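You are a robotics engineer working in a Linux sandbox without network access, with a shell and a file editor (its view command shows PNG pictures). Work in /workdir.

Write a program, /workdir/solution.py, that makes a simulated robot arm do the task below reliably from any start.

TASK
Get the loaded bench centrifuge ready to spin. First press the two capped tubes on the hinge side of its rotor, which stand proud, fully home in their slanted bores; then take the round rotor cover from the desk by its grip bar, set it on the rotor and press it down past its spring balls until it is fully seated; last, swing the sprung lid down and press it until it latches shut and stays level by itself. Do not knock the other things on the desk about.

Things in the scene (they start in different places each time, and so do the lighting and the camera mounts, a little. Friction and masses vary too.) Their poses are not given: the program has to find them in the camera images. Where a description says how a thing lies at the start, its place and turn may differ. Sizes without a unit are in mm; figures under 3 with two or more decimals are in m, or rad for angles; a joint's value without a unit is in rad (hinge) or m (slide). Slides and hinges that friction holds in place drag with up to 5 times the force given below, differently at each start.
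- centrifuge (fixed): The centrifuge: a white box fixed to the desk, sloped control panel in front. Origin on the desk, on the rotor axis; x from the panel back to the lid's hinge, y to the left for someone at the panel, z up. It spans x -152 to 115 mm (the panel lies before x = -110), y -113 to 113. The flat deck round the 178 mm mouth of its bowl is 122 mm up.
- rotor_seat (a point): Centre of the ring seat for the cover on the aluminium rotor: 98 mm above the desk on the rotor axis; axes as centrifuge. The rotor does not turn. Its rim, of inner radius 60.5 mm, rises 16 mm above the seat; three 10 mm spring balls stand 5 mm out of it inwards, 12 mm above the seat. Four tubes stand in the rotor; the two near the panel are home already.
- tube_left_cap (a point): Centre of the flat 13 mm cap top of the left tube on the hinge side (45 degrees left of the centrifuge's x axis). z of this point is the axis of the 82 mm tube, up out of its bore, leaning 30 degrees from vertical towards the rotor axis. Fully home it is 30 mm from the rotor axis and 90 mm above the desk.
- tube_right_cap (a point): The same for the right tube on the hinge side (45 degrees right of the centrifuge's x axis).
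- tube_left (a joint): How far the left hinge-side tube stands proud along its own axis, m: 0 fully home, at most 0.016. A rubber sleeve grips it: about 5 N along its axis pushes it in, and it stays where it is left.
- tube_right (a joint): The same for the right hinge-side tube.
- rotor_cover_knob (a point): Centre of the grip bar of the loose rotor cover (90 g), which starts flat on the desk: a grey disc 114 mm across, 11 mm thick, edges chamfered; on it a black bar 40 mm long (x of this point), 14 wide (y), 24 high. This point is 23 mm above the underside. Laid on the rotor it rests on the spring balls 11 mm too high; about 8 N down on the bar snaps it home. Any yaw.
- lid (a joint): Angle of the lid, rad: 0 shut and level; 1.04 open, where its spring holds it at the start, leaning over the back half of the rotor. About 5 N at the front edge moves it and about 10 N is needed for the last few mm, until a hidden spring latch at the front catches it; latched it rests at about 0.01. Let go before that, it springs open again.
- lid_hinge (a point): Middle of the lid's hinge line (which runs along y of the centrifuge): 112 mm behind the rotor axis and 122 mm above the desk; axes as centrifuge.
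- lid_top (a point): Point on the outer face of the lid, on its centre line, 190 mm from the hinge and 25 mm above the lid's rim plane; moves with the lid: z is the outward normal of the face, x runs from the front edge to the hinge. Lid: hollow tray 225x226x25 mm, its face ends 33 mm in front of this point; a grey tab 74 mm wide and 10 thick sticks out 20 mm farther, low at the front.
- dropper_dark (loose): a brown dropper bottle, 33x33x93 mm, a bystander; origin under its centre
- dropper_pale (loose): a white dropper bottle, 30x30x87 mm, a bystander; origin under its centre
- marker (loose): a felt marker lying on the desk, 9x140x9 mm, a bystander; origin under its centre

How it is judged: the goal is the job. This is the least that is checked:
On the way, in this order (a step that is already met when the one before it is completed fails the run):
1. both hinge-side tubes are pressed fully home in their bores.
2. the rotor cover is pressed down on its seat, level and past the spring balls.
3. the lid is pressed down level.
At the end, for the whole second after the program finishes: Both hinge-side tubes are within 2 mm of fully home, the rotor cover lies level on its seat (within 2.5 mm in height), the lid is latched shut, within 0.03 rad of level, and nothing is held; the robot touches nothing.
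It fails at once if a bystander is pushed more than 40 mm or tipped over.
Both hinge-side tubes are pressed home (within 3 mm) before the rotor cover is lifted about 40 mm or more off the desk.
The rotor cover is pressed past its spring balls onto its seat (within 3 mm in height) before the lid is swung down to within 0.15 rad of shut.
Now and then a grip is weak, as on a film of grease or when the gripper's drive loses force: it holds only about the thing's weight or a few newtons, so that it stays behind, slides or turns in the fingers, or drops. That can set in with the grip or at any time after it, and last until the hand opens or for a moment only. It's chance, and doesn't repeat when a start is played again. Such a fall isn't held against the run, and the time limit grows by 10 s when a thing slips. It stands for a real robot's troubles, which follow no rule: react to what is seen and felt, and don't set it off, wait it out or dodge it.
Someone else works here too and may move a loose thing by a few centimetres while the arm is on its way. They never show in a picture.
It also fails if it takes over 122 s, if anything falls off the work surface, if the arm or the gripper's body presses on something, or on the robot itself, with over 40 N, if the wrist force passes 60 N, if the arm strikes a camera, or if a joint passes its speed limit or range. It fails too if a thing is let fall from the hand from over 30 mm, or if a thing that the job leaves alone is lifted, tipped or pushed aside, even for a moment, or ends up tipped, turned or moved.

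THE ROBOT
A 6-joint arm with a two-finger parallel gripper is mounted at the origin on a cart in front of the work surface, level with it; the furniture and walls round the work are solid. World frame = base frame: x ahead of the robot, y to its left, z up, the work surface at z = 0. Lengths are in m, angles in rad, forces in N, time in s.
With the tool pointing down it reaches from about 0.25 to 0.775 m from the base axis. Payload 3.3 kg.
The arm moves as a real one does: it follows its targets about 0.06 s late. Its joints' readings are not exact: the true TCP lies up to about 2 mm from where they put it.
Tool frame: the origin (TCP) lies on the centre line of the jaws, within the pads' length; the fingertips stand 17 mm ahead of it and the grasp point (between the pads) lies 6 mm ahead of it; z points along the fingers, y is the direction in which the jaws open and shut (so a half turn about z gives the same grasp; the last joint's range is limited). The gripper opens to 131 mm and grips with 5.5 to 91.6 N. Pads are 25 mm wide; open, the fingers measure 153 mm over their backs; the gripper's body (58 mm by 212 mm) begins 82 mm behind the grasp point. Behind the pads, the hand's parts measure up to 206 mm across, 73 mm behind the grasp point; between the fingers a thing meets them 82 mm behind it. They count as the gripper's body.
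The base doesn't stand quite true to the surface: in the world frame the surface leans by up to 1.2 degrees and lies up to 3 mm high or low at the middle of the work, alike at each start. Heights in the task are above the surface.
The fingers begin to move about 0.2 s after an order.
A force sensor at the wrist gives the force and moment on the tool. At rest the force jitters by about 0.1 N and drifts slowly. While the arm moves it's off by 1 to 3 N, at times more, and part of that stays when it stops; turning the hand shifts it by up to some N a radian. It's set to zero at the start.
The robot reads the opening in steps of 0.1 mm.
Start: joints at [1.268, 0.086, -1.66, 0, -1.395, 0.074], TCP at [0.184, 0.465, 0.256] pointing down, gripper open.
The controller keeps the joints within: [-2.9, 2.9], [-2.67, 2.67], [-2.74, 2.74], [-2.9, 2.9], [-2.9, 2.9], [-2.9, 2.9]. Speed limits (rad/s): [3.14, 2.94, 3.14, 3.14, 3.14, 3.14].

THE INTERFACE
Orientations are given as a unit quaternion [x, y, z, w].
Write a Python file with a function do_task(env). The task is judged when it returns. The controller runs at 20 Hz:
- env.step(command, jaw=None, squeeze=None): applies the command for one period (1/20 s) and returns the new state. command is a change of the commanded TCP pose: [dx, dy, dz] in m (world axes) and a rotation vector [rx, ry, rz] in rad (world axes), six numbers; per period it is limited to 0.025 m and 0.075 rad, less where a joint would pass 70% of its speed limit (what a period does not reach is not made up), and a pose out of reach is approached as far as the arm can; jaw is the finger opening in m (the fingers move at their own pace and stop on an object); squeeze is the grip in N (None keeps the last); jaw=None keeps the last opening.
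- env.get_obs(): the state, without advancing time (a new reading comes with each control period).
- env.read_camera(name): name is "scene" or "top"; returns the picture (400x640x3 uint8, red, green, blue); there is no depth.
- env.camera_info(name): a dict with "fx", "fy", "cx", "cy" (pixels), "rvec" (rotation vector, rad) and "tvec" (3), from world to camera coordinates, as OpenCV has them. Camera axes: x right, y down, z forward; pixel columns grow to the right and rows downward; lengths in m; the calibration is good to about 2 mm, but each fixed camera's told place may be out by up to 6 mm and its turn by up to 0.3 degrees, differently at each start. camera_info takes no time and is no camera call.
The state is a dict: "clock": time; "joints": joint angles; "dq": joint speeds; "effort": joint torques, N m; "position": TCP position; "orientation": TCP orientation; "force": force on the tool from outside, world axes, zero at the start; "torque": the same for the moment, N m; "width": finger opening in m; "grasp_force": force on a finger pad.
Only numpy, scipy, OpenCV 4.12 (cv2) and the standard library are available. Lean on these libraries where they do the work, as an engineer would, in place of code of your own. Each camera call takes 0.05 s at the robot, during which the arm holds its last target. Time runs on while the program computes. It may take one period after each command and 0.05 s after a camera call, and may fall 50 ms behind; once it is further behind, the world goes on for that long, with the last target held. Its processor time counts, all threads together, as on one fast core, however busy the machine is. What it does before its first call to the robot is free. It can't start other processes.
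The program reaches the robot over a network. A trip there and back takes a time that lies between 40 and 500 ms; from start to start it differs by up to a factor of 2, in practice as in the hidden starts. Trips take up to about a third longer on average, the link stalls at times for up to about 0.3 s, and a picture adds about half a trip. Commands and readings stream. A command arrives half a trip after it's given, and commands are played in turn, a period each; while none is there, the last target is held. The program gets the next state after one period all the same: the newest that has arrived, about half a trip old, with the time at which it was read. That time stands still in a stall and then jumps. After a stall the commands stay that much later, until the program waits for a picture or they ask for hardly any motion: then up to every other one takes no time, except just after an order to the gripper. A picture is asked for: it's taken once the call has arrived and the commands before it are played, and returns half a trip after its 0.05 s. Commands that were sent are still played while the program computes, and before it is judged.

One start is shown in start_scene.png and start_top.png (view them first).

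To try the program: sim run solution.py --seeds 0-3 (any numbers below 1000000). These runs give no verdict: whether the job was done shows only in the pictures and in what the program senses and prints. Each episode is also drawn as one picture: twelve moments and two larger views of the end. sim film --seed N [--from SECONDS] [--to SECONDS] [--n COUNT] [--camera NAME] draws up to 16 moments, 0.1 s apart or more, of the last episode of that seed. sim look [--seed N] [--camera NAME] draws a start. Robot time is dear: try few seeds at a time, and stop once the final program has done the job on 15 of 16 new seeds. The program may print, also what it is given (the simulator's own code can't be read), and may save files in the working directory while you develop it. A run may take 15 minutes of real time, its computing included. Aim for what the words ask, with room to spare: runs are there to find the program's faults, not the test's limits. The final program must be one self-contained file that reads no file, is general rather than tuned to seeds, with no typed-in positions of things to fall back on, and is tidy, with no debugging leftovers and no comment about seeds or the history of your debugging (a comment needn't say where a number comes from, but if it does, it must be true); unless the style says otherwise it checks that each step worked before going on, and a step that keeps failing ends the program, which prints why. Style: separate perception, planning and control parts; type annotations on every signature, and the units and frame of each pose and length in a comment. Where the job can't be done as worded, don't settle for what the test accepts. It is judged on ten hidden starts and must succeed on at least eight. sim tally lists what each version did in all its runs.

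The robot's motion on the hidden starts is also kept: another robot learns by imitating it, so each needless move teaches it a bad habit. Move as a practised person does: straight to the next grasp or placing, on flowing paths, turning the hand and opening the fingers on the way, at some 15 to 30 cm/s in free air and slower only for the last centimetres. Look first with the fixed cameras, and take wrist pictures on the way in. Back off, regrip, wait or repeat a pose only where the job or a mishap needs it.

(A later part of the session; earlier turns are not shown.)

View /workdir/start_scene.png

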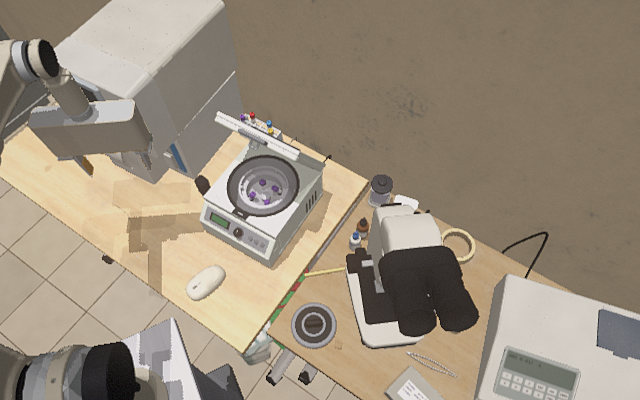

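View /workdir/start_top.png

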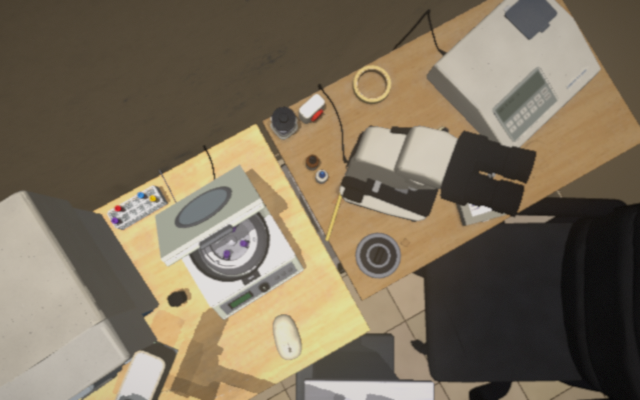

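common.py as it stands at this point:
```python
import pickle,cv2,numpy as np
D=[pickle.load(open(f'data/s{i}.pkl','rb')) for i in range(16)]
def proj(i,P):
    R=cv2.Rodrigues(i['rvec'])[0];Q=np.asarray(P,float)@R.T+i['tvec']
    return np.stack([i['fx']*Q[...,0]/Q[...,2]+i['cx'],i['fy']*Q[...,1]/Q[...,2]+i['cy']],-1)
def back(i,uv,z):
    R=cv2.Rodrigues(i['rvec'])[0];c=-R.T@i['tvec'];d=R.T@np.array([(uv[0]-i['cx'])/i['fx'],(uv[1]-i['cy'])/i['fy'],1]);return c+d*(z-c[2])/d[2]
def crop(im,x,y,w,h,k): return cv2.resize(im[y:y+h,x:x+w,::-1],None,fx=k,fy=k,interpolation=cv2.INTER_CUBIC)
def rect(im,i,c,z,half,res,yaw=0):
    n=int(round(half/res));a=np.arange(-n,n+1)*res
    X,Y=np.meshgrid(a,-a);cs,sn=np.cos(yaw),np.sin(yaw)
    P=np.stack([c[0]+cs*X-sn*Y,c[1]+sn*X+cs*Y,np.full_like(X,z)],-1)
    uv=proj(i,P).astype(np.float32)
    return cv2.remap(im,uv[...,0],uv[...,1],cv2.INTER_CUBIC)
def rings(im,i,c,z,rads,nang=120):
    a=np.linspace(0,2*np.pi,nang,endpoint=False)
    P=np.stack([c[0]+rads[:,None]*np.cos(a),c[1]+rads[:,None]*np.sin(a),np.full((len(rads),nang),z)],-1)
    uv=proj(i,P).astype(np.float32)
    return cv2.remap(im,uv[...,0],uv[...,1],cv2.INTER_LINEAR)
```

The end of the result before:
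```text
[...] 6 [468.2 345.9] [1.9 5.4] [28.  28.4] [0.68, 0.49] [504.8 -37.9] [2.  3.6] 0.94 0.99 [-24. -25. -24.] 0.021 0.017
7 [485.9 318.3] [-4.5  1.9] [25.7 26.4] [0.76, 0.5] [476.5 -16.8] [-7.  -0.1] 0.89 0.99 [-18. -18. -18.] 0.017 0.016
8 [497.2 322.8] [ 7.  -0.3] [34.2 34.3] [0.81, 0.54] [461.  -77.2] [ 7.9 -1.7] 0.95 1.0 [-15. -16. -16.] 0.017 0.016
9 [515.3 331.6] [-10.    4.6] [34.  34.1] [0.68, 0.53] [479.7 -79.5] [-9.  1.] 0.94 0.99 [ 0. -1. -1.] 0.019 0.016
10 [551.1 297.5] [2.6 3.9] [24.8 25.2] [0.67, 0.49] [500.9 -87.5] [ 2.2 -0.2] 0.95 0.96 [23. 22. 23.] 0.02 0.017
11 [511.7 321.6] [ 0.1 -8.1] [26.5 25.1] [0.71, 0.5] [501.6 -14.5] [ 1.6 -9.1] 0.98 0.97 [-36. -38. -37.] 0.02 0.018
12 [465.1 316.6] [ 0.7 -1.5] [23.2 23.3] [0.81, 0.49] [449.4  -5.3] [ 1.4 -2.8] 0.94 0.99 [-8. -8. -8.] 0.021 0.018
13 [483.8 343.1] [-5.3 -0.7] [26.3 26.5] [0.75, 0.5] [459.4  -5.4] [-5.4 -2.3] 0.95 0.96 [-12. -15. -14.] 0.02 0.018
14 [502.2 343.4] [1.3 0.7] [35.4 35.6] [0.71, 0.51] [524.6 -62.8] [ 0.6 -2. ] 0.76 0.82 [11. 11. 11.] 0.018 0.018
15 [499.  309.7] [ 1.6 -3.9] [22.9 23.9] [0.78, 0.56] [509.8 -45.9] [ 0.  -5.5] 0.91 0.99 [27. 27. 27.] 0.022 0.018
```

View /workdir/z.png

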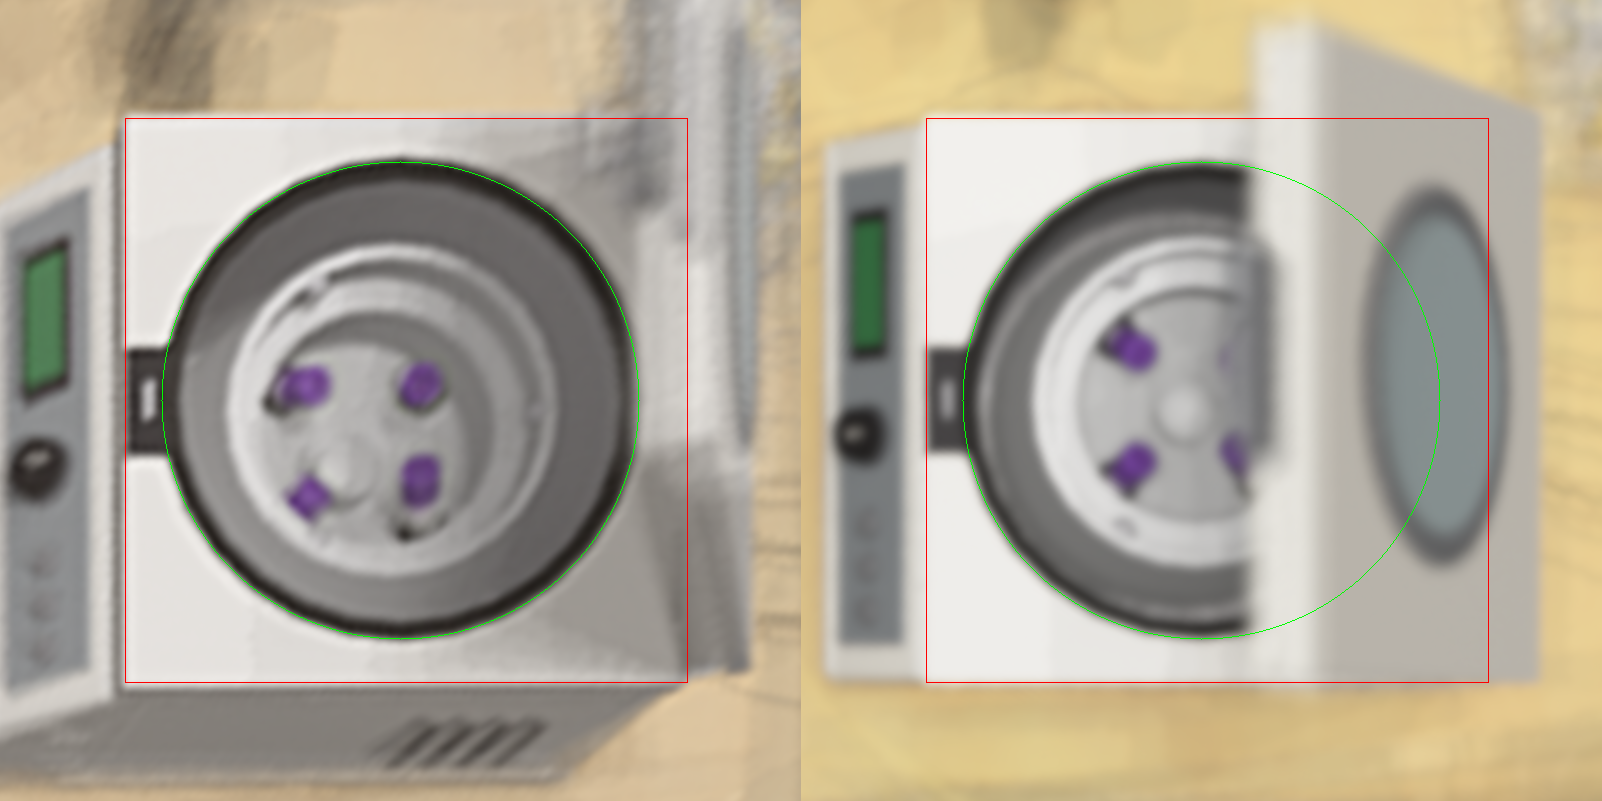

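```bash
cd /workdir; mkdir -p logs; cat > harness.py <<'E'

import pickle as _pk, time as _tm, traceback as _tb
class _Env:
    def __init__(s,e): s.e=e; s.log=[]; s.pics=[]; s.marks=[]; s.cum=np.zeros(3)
    def step(s,c,jaw=None,squeeze=None):
        o=s.e.step(c,jaw=jaw,squeeze=squeeze); s.cum=s.cum+np.array(c[:3]); s.log.append(dict(o,cmd=np.array(c),cum=s.cum,jaw=jaw)); return o
    def get_obs(s): return s.e.get_obs()
    def camera_info(s,n): return s.e.camera_info(n)
    def read_camera(s,n):
        im=s.e.read_camera(n); s.pics.append((n,im,s.e.camera_info(n),s.e.get_obs(),len(s.log))); return im
_do=do_task
def do_task(env):
    e=_Env(env)
    try: _do(e)
    except Exception: print(_tb.format_exc())
    _pk.dump(dict(log=e.log,pics=e.pics),open(f'/workdir/logs/n{_tm.time():.3f}.pkl','wb'))
E
cat > go.sh <<'E'
#!/bin/bash
# go.sh first last files...
a=$1; b=$2; shift 2
cat "$@" harness.py > dev.py
for s in $(seq $a $b); do sim run dev.py --seeds $s --film | grep -v '^1 run'; mv logs/n*.pkl logs/s$s.pkl; done
E
chmod +x go.sh
cat > probe.py <<'E'
def tool(c,tilt):
    s,k=np.sin(tilt),np.cos(tilt)
    return c.rotation*Rotation.from_matrix(np.array([[k,0,s],[0,-1,0],[s,0,-k]]).T)
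def do_task(env):
    V=[View(env.read_camera(n),env.camera_info(n)) for n in('scene','top')]
    a=find_centrifuge(V[0]);b=find_centrifuge(V[1],a.origin[:2])
    c=Placement((a.origin+b.origin)/2,(a.yaw+b.yaw)/2);print(c)
    o=env.get_obs();st=dict(p=o['position'].copy(),r=Rotation.from_quat(o['orientation']),o=o)
    def step(p,r):
        st['o']=env.step(np.r_[p-st['p'],(r*st['r'].inv()).as_rotvec()],jaw=0.,squeeze=20);st['p']=p;st['r']=r
    def go(p,r,T):
        p0,r0=st['p'],st['r'];n=int(T*20)
        for k in range(1,n+1):
            u=k/n;u=u*u*(3-2*u);step(p0+(p-p0)*u,Rotation.from_rotvec(u*(r*r0.inv()).as_rotvec())*r0)
    R=tool(c,np.radians(30));z=R.apply([0,0,1])
    def snap():
        for n in('scene','top'):env.read_camera(n)
    go(c.point([-.05,.0,.2])-z*.017,R,2.2);snap()
    for sg in(1,-1):
        ax=c.rotation.apply([-.3536,-sg*.3536,.866]);home=c.point([.0212,sg*.0212,.09])
        go(home+ax*.028-z*.017,R,1.0);snap()
        f0=st['o']['force']*1;f0=env.get_obs()['force']*1
        for k in range(260):
            f=(st['o']['force']-f0)@ax
            if f>28:break
            step(st['p']-ax*(.0002 if k<90 else .0001),R)
        for k in range(12):step(st['p'],R)
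        print(sg,c.local(st['o']['position']+z*.017),st['o']['force']-f0)
        go(home+ax*.03-z*.017,R,.8)
    go(c.point([-.15,0,.25]),R,1);snap()
E
./go.sh 2 2 part0.py part1.py probe.py; ls pics
```

```text
seed 2: ran (31.97 s)
  peaks (forces smoothed over 0.04 s; joint_speed as a share of its limit): {'wrist_N': 39.74, 'joint_speed': 0.28}
  printed:
    Placement(origin=array([0.47863807, 0.35160353, 0.        ]), yaw=0.4213166397530482)
    1 [0.02098547 0.01931041 0.09424341] [-16.02230551 -16.43100194  29.40142939]
    -1 [ 0.02107582 -0.01928666  0.09309007] [-24.12146038  -4.75222594  31.32905245]
seed 2 drawn, picture: /workdir/pics/film_17_2.png
film_17_2.png
look_1.png
look_2.png
look_3.png
look_4.png
look_5.png
```

View /workdir/pics/film_17_2.png

```bash
cd /workdir; cat > show.py <<'E'
import pickle,sys,numpy as np
np.set_printoptions(suppress=True,linewidth=200)
L=pickle.load(open(f'logs/s{sys.argv[1]}.pkl','rb'))['log']
a,b,k=float(sys.argv[2]),float(sys.argv[3]),int(sys.argv[4])
p0=L[0]['position']
for j,l in list(enumerate(L))[::k]:
    if a<=l['clock']<=b: print(j,f"{l['clock']:.2f}",((p0+l['cum'])*1e3).round(1),(l['position']*1e3).round(1),l['force'].round(1),round(np.linalg.norm(l['force']),1),l['torque'].round(2),round(l['width']*1e3,1),round(l['grasp_force'],1))
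E
python3 show.py 2 0 32 4
python3 -c "
from common import *
P=pickle.load(open('logs/s2.pkl','rb'))['pics']
cv2.imwrite('z.png',np.vstack([np.hstack([crop(P[k][1],150,80,180,180,3.5) for k in (2,4,6)]),np.hstack([crop(P[k][1],140,160,180,180,3.5) for k in (3,5,7)])]))"
```

View /workdir/z.png

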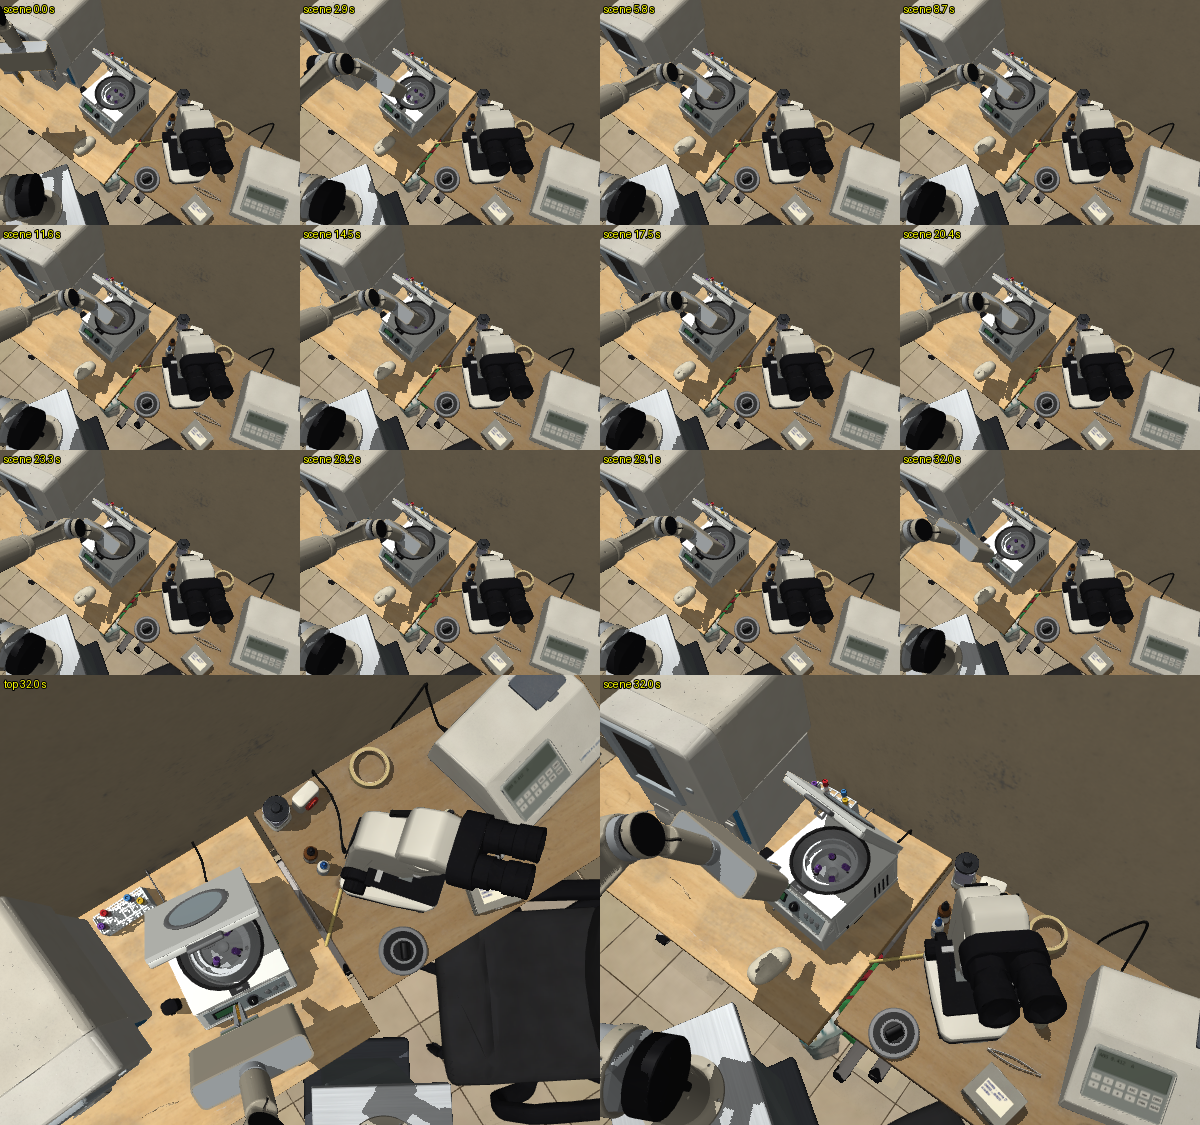

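```text
0 0.82 [184.2 464.5 255. ] [183.9 464.7 255.1] [0.  0.1 0.1] 0.1 [ 0.01  0.01 -0.01] 131.2 0.0
4 1.06 [192.5 459.8 253.6] [183.9 464.7 255.1] [-0.1 -0.  -0. ] 0.1 [-0.01  0.01  0.  ] 131.2 0.0
8 1.24 [210.  449.9 250.7] [184.2 464.9 255.9] [-0.5  0.2  0.4] 0.7 [-0.01  0.05  0.  ] 131.2 0.0
12 1.45 [234.6 435.9 246.6] [195.6 459.  254.3] [-0.2  0.1 -0.6] 0.6 [-0.03  0.03  0.  ] 102.1 0.0
16 1.66 [264.1 419.2 241.7] [216.3 446.7 250.3] [-0.7 -0.2 -0.2] 0.7 [-0.04  0.07 -0.  ] 53.6 0.0
20 1.86 [296.3 400.9 236.3] [242.6 431.5 246.1] [-0.3 -0.4 -0.2] 0.6 [-0.1   0.14  0.  ] 7.5 0.0
24 2.03 [329.1 382.3 230.8] [269.1 416.4 241.7] [-0.6  0.   0. ] 0.6 [-0.15  0.2  -0.01] 0.4 0.0
28 2.24 [360.2 364.6 225.6] [301.5 398.1 236.5] [-0.9 -0.3  0.2] 1.0 [-0.19  0.27  0.  ] 0.4 0.0
32 2.44 [387.5 349.1 221. ] [334.1 379.2 231. ] [-1.3 -0.8 -0. ] 1.6 [-0.23  0.35 -0.01] 0.4 0.0
36 2.65 [408.9 337.  217.5] [366.  361.  225.7] [-0.8 -0.6 -0.5] 1.1 [-0.26  0.42 -0.01] 0.4 0.0
40 2.85 [422.  329.5 215.3] [392.3 345.9 221.2] [-1.3 -0.6 -0.2] 1.4 [-0.27  0.5  -0.01] 0.4 0.0
44 4.00 [425.6 327.9 214.1] [425.4 327.6 215.1] [-1.1 -0.8  0. ] 1.4 [-0.27  0.57 -0.02] 0.4 0.0
48 4.22 [433.3 333.2 201.3] [425.4 327.6 215. ] [-1.  -0.9 -0. ] 1.4 [-0.26  0.59 -0.01] 0.4 0.0
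52 4.42 [447.1 342.7 178.3] [426.1 328.8 213.7] [-1.4 -1.1  0.1] 1.7 [-0.26  0.58 -0.01] 0.4 0.0
56 4.62 [462.1 353.1 153.1] [433.2 333.8 198.1] [-1.6 -1.7  0.5] 2.4 [-0.28  0.61 -0.03] 0.4 0.0
60 4.83 [473.5 360.9 134.2] [447.4 343.2 173.4] [-0.9 -0.4 -0.2] 1.0 [-0.25  0.58 -0.01] 0.4 0.0
64 6.05 [476.6 363.2 128.8] [476.7 363.3 129.4] [-1.3 -0.9 -0. ] 1.6 [-0.25  0.59 -0.02] 0.4 0.0
68 6.24 [476.8 363.5 128.1] [476.7 363.4 129.4] [-1.2 -0.9 -0.1] 1.5 [-0.27  0.59 -0.  ] 0.4 0.0
72 6.41 [476.9 363.9 127.4] [476.7 363.4 129.4] [-1.2 -1.  -0.2] 1.6 [-0.26  0.59  0.  ] 0.4 0.0
76 6.61 [477.  364.3 126.7] [477.1 363.7 129.8] [-1.2 -1.1 -0.3] 1.6 [-0.26  0.58 -0.01] 0.4 0.0
80 6.85 [477.2 364.6 126. ] [477.7 364.3 129.8] [-0.9 -1.   0.1] 1.4 [-0.26  0.58 -0.01] 0.4 0.0
84 7.00 [477.3 365.  125.3] [477.6 364.2 128. ] [-1.  -0.9 -0.1] 1.3 [-0.27  0.59 -0.01] 0.4 0.0
88 7.24 [477.5 365.4 124.6] [477.6 364.3 126.4] [-1.2 -1.   0.1] 1.6 [-0.25  0.58 -0.01] 0.4 0.0
92 7.45 [477.6 365.8 123.9] [478.  364.7 125.8] [-1.2 -0.9 -0. ] 1.5 [-0.26  0.57 -0.01] 0.4 0.0
96 7.65 [477.7 366.1 123.3] [478.2 364.8 125. ] [-1.2 -1.  -0.1] 1.6 [-0.26  0.58  0.  ] 0.4 0.0
100 7.85 [477.9 366.5 122.6] [478.1 365.5 124.3] [-1.3 -1.  -0.1] 1.7 [-0.26  0.59 -0.01] 0.4 0.0
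104 8.05 [478.  366.9 121.9] [478.  366.3 123.6] [-1.1 -0.9  0. ] 1.4 [-0.26  0.58 -0.01] 0.4 0.0
108 8.22 [478.2 367.3 121.2] [478.  366.7 123. ] [-1.2 -1.  -0. ] 1.6 [-0.27  0.58 -0.01] 0.4 0.0
112 8.45 [478.3 367.6 120.5] [478.1 367.1 122.2] [-0.9 -1.1 -0.2] 1.4 [-0.26  0.59 -0.01] 0.4 0.0
116 8.64 [478.5 368.  119.8] [478.3 367.5 121.5] [-1.  -1.2 -0.1] 1.5 [-0.26  0.59 -0.01] 0.4 0.0
120 8.85 [478.6 368.4 119.1] [478.4 367.9 120.8] [-1.1 -1.  -0. ] 1.5 [-0.27  0.59 -0.01] 0.4 0.0
124 9.04 [478.7 368.8 118.4] [478.6 368.2 120.2] [-1.2 -1.8  1. ] 2.4 [-0.36  0.52 -0.06] 0.4 0.5
128 9.24 [478.9 369.1 117.7] [478.9 368.4 119.8] [-3.2 -4.8  5.6] 8.1 [-0.75  0.43 -0.28] 0.4 2.9
132 9.45 [479.  369.5 117. ] [479.2 368.6 119.4] [-5.6 -7.   9.4] 13.0 [-0.99  0.53 -0.39] 0.4 4.9
136 9.62 [479.2 369.9 116.3] [479.3 368.9 118.8] [-5.6 -7.1  9.5] 13.1 [-1.    0.51 -0.39] 0.4 4.9
140 9.83 [479.3 370.3 115.6] [479.5 369.3 118.1] [-5.5 -7.   9.5] 13.0 [-1.    0.52 -0.39] 0.4 4.9
144 10.03 [479.5 370.6 114.9] [479.6 369.5 117.6] [-5.6 -6.8  9.5] 13.0 [-1.01  0.53 -0.4 ] 0.4 4.9
148 10.21 [479.6 371.  114.2] [479.7 369.9 117. ] [-5.6 -7.   9.4] 13.0 [-0.99  0.51 -0.39] 0.4 5.0
152 10.43 [479.7 371.4 113.6] [479.9 370.3 116.2] [-5.5 -7.   9.6] 13.1 [-0.99  0.5  -0.39] 0.4 5.0
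156 10.62 [479.8 371.6 113.1] [480.  370.7 115.6] [-5.5 -6.9  9.4] 12.9 [-0.97  0.51 -0.38] 0.4 5.0
160 10.82 [479.9 371.8 112.8] [480.1 371.1 114.9] [-5.4 -6.9  9.5] 12.9 [-0.98  0.51 -0.38] 0.4 5.0
164 11.03 [480.  372.  112.4] [480.3 371.4 114.2] [-5.4 -6.9  9.6] 13.0 [-0.96  0.5  -0.38] 0.4 5.0
168 11.22 [480.  372.2 112.1] [480.3 371.6 113.9] [-5.3 -6.9  9.5] 12.9 [-0.97  0.51 -0.38] 0.4 5.0
172 11.44 [480.1 372.4 111.7] [480.4 371.8 113.5] [-5.4 -6.9  9.5] 13.0 [-0.96  0.5  -0.38] 0.4 5.0
176 11.65 [480.2 372.5 111.4] [480.5 372.  113.1] [-5.5 -7.   9.6] 13.1 [-0.96  0.49 -0.38] 0.4 5.0
180 11.84 [480.3 372.7 111. ] [480.6 372.2 112.8] [-5.4 -6.9  9.5] 13.0 [-0.96  0.51 -0.36] 0.4 5.0
184 12.05 [480.3 372.9 110.7] [480.6 372.4 112.5] [-5.4 -6.9  9.6] 13.0 [-0.96  0.5  -0.38] 0.4 5.0
188 12.25 [480.4 373.1 110.4] [480.7 372.6 112.1] [-5.3 -6.8  9.5] 12.9 [-0.96  0.51 -0.37] 0.4 5.0
192 12.44 [480.5 373.3 110. ] [480.8 372.8 111.8] [-5.3 -6.9  9.5] 12.9 [-0.95  0.5  -0.37] 0.4 5.0
196 12.63 [480.5 373.5 109.7] [480.9 373.  111.4] [-5.4 -7.   9.6] 13.0 [-0.94  0.51 -0.37] 0.4 5.0
200 12.82 [480.6 373.7 109.3] [480.9 373.2 111.1] [-5.5 -6.8  9.7] 13.0 [-0.95  0.51 -0.37] 0.4 5.0
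204 13.03 [480.7 373.9 109. ] [481.  373.3 110.8] [-5.4 -6.8  9.5] 12.9 [-0.94  0.5  -0.37] 0.4 5.0
208 13.22 [480.8 374.  108.6] [481.1 373.5 110.4] [-5.5 -6.8  9.5] 12.9 [-0.95  0.5  -0.36] 0.4 5.0
212 13.44 [480.8 374.2 108.3] [481.1 373.7 110.1] [-5.5 -6.8  9.5] 12.9 [-0.94  0.51 -0.36] 0.4 5.0
216 13.62 [480.9 374.4 107.9] [481.2 373.9 109.8] [-5.5 -6.8  9.7] 13.0 [-0.94  0.5  -0.36] 0.4 5.0
220 13.82 [481.  374.6 107.6] [481.4 374.  109.5] [-6.9 -8.6 12.4] 16.6 [-1.14  0.51 -0.46] 0.4 6.4
224 14.03 [481.  374.8 107.2] [481.5 374.1 109.4] [-8.6 -9.9 15.2] 20.1 [-1.3   0.57 -0.55] 0.4 8.0
228 14.22 [481.1 375.  106.9] [481.7 374.1 109.3] [-10.4 -11.6  18.4] 24.1 [-1.47  0.59 -0.62] 0.4 9.7
232 14.43 [481.2 375.2 106.5] [481.8 374.2 109.2] [-12.1 -13.1  21.2] 27.7 [-1.65  0.66 -0.7 ] 0.4 11.3
236 14.65 [481.2 375.3 106.4] [481.9 374.2 109.1] [-14.3 -15.   25. ] 32.4 [-1.85  0.74 -0.79] 0.4 13.3
240 14.83 [481.2 375.3 106.4] [482.1 374.3 109. ] [-16.3 -16.6  28. ] 36.4 [-2.04  0.8  -0.88] 0.4 15.1
244 15.03 [481.2 375.3 106.4] [482.1 374.3 109. ] [-17.2 -17.3  29.2] 38.1 [-2.13  0.85 -0.88] 0.4 15.8
248 15.25 [481.  374.7 107.4] [482.1 374.3 109. ] [-17.2 -17.3  29.2] 38.0 [-2.13  0.87 -0.89] 0.4 15.8
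252 15.42 [479.6 371.1 114.1] [482.1 374.3 109. ] [-17.2 -17.3  29.2] 38.1 [-2.13  0.87 -0.89] 0.4 15.8
256 15.64 [477.8 366.3 123. ] [482.  374.4 109.4] [-13.7 -14.3  17.9] 26.7 [-2.05  1.29 -0.74] 0.4 10.4
260 15.85 [476.4 362.7 129.7] [480.1 374.  117.2] [-1.  -0.5  0. ] 1.1 [-0.26  0.58 -0.02] 0.4 0.0
264 16.03 [476.5 361.6 130.7] [477.6 368.9 124.6] [-1.  -1.1 -0.1] 1.5 [-0.27  0.59 -0.02] 0.4 0.0
268 16.25 [478.3 357.9 130.3] [476.5 363.5 131.4] [-1.1 -1.1  0.1] 1.6 [-0.27  0.58 -0.01] 0.4 0.0
272 16.42 [481.  352.3 129.8] [476.7 362.1 131.7] [-1.  -0.7  0. ] 1.3 [-0.25  0.59 -0.01] 0.4 0.0
276 16.65 [483.7 346.7 129.3] [478.2 356.2 129.7] [-1.1 -0.8 -0.2] 1.4 [-0.26  0.59 -0.01] 0.4 0.0
280 16.79 [485.5 343.  129. ] [480.3 352.2 129.7] [-1.2 -1.  -0.2] 1.6 [-0.27  0.59 -0.01] 0.4 0.0
284 18.08 [486.  342.4 128.6] [485.9 342.5 129.4] [-1.1 -0.8 -0.2] 1.3 [-0.27  0.58  0.  ] 0.4 0.0
288 18.28 [486.4 342.2 127.9] [485.9 342.5 129.4] [-1.2 -0.8 -0.2] 1.4 [-0.27  0.57 -0.02] 0.4 0.0
292 18.44 [486.7 342.1 127.2] [486.1 342.8 129.5] [-1.1 -0.7 -0. ] 1.3 [-0.26  0.59 -0.  ] 0.4 0.0
296 18.68 [487.1 341.9 126.5] [486.6 343.  129.8] [-1.1 -1.  -0.1] 1.5 [-0.27  0.59 -0.01] 0.4 0.0
300 18.89 [487.5 341.8 125.9] [487.1 342.7 129.1] [-1.1 -0.8 -0.2] 1.3 [-0.27  0.58 -0.01] 0.4 0.0
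304 18.97 [487.9 341.7 125.2] [487.2 342.5 128.2] [-1.1 -0.6 -0.3] 1.3 [-0.27  0.59 -0.03] 0.4 0.0
308 19.28 [488.2 341.5 124.5] [487.4 342.2 126.5] [-1.2 -0.8 -0.2] 1.4 [-0.27  0.59 -0.  ] 0.4 0.0
312 19.48 [488.6 341.4 123.8] [487.6 342.  126. ] [-1.1 -0.8 -0. ] 1.4 [-0.27  0.59 -0.01] 0.4 0.0
316 19.68 [489.  341.2 123.1] [488.1 341.7 125.1] [-1.2 -0.9 -0.1] 1.5 [-0.27  0.59 -0.  ] 0.4 0.0
320 19.88 [489.4 341.1 122.4] [488.5 341.6 124.5] [-1.2 -0.8 -0.1] 1.4 [-0.27  0.59 -0.01] 0.4 0.0
324 20.07 [489.7 340.9 121.7] [488.9 341.5 123.9] [-1.1 -0.9 -0.1] 1.4 [-0.26  0.59 -0.01] 0.4 0.0
328 20.27 [490.1 340.8 121. ] [489.3 341.4 123.2] [-1.1 -0.8 -0.2] 1.4 [-0.27  0.58 -0.02] 0.4 0.0
332 20.48 [490.5 340.7 120.3] [489.7 341.2 122.5] [-1.1 -0.8 -0.1] 1.4 [-0.27  0.59 -0.01] 0.4 0.0
336 20.67 [490.9 340.5 119.6] [490.  341.1 121.9] [-1.  -0.9 -0.1] 1.4 [-0.27  0.58 -0.02] 0.4 0.0
340 20.89 [491.2 340.4 118.9] [490.5 341.  121.2] [-1.2 -1.  -0.1] 1.5 [-0.26  0.57 -0.01] 0.4 0.0
344 21.09 [491.6 340.2 118.2] [490.9 340.8 120.5] [-1.  -0.6  0. ] 1.2 [-0.25  0.58 -0.01] 0.4 0.0
348 21.29 [492.  340.1 117.5] [491.1 340.5 119.5] [-1.3 -0.7  0.2] 1.5 [-0.25  0.59  0.  ] 0.4 0.1
352 21.48 [492.4 339.9 116.8] [491.4 340.6 119.1] [-5.3 -1.2  5.6] 7.8 [-0.13  0.83  0.1 ] 0.4 3.4
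356 21.69 [492.7 339.8 116.2] [491.7 340.7 118.8] [-8.7 -2.1  9.9] 13.3 [-0.15  1.09  0.15] 0.4 6.1
360 21.89 [493.1 339.7 115.5] [492.  340.6 118.1] [-8.5 -2.3  9.9] 13.3 [-0.14  1.1   0.14] 0.4 6.1
364 22.06 [493.5 339.5 114.8] [492.3 340.5 117.6] [-8.6 -2.3  9.7] 13.2 [-0.15  1.12  0.13] 0.4 6.1
368 22.27 [493.9 339.4 114.1] [492.8 340.3 116.8] [-8.8 -2.3  9.9] 13.5 [-0.16  1.12  0.14] 0.4 6.1
372 22.48 [494.2 339.2 113.4] [493.1 340.2 116.1] [-8.8 -2.2  9.6] 13.2 [-0.15  1.13  0.15] 0.4 6.1
376 22.69 [494.4 339.2 113. ] [493.5 340.  115.4] [-8.8 -2.3  9.6] 13.2 [-0.17  1.15  0.15] 0.4 6.1
380 22.89 [494.6 339.1 112.7] [493.9 339.9 114.7] [-9.  -2.3  9.8] 13.5 [-0.15  1.14  0.15] 0.4 6.1
384 23.07 [494.8 339.  112.3] [494.3 339.8 114. ] [-8.9 -2.1  9.7] 13.3 [-0.15  1.15  0.15] 0.4 6.1
388 23.28 [495.  338.9 112. ] [494.5 339.7 113.6] [-9.  -2.1  9.8] 13.5 [-0.14  1.16  0.16] 0.4 6.1
392 23.45 [495.2 338.9 111.6] [494.7 339.6 113.3] [-8.9 -2.1  9.7] 13.4 [-0.14  1.15  0.15] 0.4 6.1
396 23.68 [495.3 338.8 111.3] [494.9 339.6 112.9] [-8.9 -1.9  9.8] 13.3 [-0.13  1.16  0.17] 0.4 6.1
400 23.89 [495.5 338.7 111. ] [495.1 339.5 112.6] [-8.9 -2.1  9.8] 13.4 [-0.14  1.16  0.15] 0.4 6.1
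404 24.08 [495.7 338.7 110.6] [495.3 339.4 112.2] [-8.8 -2.   9.7] 13.3 [-0.13  1.15  0.17] 0.4 6.1
408 24.24 [495.9 338.6 110.3] [495.4 339.4 112. ] [-8.9 -1.9  9.7] 13.3 [-0.13  1.16  0.17] 0.4 6.1
412 24.48 [496.1 338.5 109.9] [495.6 339.3 111.6] [-8.9 -2.   9.7] 13.3 [-0.12  1.15  0.16] 0.4 6.1
416 24.68 [496.3 338.4 109.6] [495.8 339.2 111.2] [-8.9 -2.   9.6] 13.2 [-0.12  1.16  0.16] 0.4 6.1
420 24.89 [496.5 338.4 109.2] [496.  339.2 110.9] [-8.7 -2.1  9.6] 13.2 [-0.12  1.15  0.17] 0.4 6.1
424 25.06 [496.7 338.3 108.9] [496.2 339.1 110.6] [-8.9 -2.   9.6] 13.3 [-0.11  1.16  0.17] 0.4 6.1
428 25.28 [496.8 338.2 108.5] [496.4 339.  110.2] [-8.8 -2.   9.6] 13.2 [-0.12  1.16  0.17] 0.4 6.1
432 25.47 [497.  338.2 108.2] [496.5 339.  109.9] [-9.1 -1.9  9.6] 13.3 [-0.11  1.16  0.18] 0.4 6.1
436 25.68 [497.2 338.1 107.8] [496.8 338.9 109.5] [-8.8 -1.9  9.7] 13.2 [-0.11  1.14  0.17] 0.4 6.1
440 25.88 [497.4 338.  107.5] [496.9 338.8 109.1] [-8.7 -1.9  9.5] 13.0 [-0.1   1.14  0.18] 0.4 6.1
444 26.07 [497.6 337.9 107.1] [497.1 338.8 108.8] [-8.8 -1.9  9.7] 13.2 [-0.09  1.14  0.19] 0.4 6.1
448 26.28 [497.8 337.9 106.8] [497.3 338.7 108.4] [-8.8 -1.8  9.5] 13.1 [-0.08  1.13  0.18] 0.4 6.1
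452 26.47 [498.  337.8 106.5] [497.5 338.7 108.2] [-11.   -2.2  12.6] 16.8 [-0.04  1.26  0.22] 0.4 7.9
456 26.68 [498.2 337.7 106.1] [497.6 338.8 108.1] [-13.9  -2.9  16.3] 21.7 [-0.02  1.46  0.28] 0.4 10.2
460 26.88 [498.3 337.7 105.8] [497.7 338.9 108. ] [-17.   -3.6  20.2] 26.6 [-0.    1.66  0.32] 0.4 12.6
464 27.08 [498.5 337.6 105.4] [497.8 339.  107.9] [-19.8  -4.2  23.9] 31.3 [0.   1.85 0.38] 0.4 15.0
468 27.28 [498.5 337.6 105.4] [497.9 339.1 107.9] [-23.8  -4.9  29.1] 37.9 [0.05 2.13 0.44] 0.4 18.2
472 27.48 [498.5 337.6 105.4] [498.  339.1 107.8] [-25.4  -5.6  31.2] 40.6 [0.   2.22 0.45] 0.4 19.4
476 27.68 [498.5 337.6 105.4] [498.  339.1 107.8] [-25.4  -5.5  31.2] 40.6 [0.02 2.21 0.45] 0.4 19.4
480 27.85 [496.4 338.4 109.4] [498.  339.1 107.8] [-25.4  -5.6  31.2] 40.6 [0.02 2.22 0.43] 0.4 19.4
484 28.08 [491.7 340.2 118.1] [498.  339.1 107.8] [-25.4  -5.5  31.2] 40.6 [0.02 2.22 0.44] 0.4 19.4
488 28.29 [487.  342.  126.8] [497.4 338.1 109.1] [-1.4 -0.9 -0.1] 1.7 [-0.21  0.67  0.02] 0.4 0.3
492 28.49 [484.9 342.8 130.7] [492.3 338.9 118.1] [-1.  -0.4 -0.3] 1.2 [-0.26  0.59  0.  ] 0.4 0.0
496 28.69 [470.  337.3 143.1] [487.3 341.6 127. ] [-0.7 -0.8 -0.3] 1.1 [-0.25  0.58 -0.01] 0.4 0.0
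500 28.89 [434.5 324.3 172.7] [484.5 342.6 130.9] [-0.9 -0.7 -0.7] 1.3 [-0.26  0.59  0.  ] 0.4 0.0
504 29.09 [392.1 308.8 208. ] [470.  337.2 142.5] [-0.1 -1.1 -1.2] 1.6 [-0.26  0.56 -0.01] 0.4 0.0
508 29.29 [356.6 295.7 237.6] [434.1 324.  173.2] [-1.  -1.1 -0.4] 1.5 [-0.25  0.58 -0.01] 0.4 0.0
512 29.48 [341.8 290.3 250. ] [395.2 309.9 206.7] [-0.1 -1.1  0.1] 1.1 [-0.26  0.59 -0.01] 0.4 0.0
```

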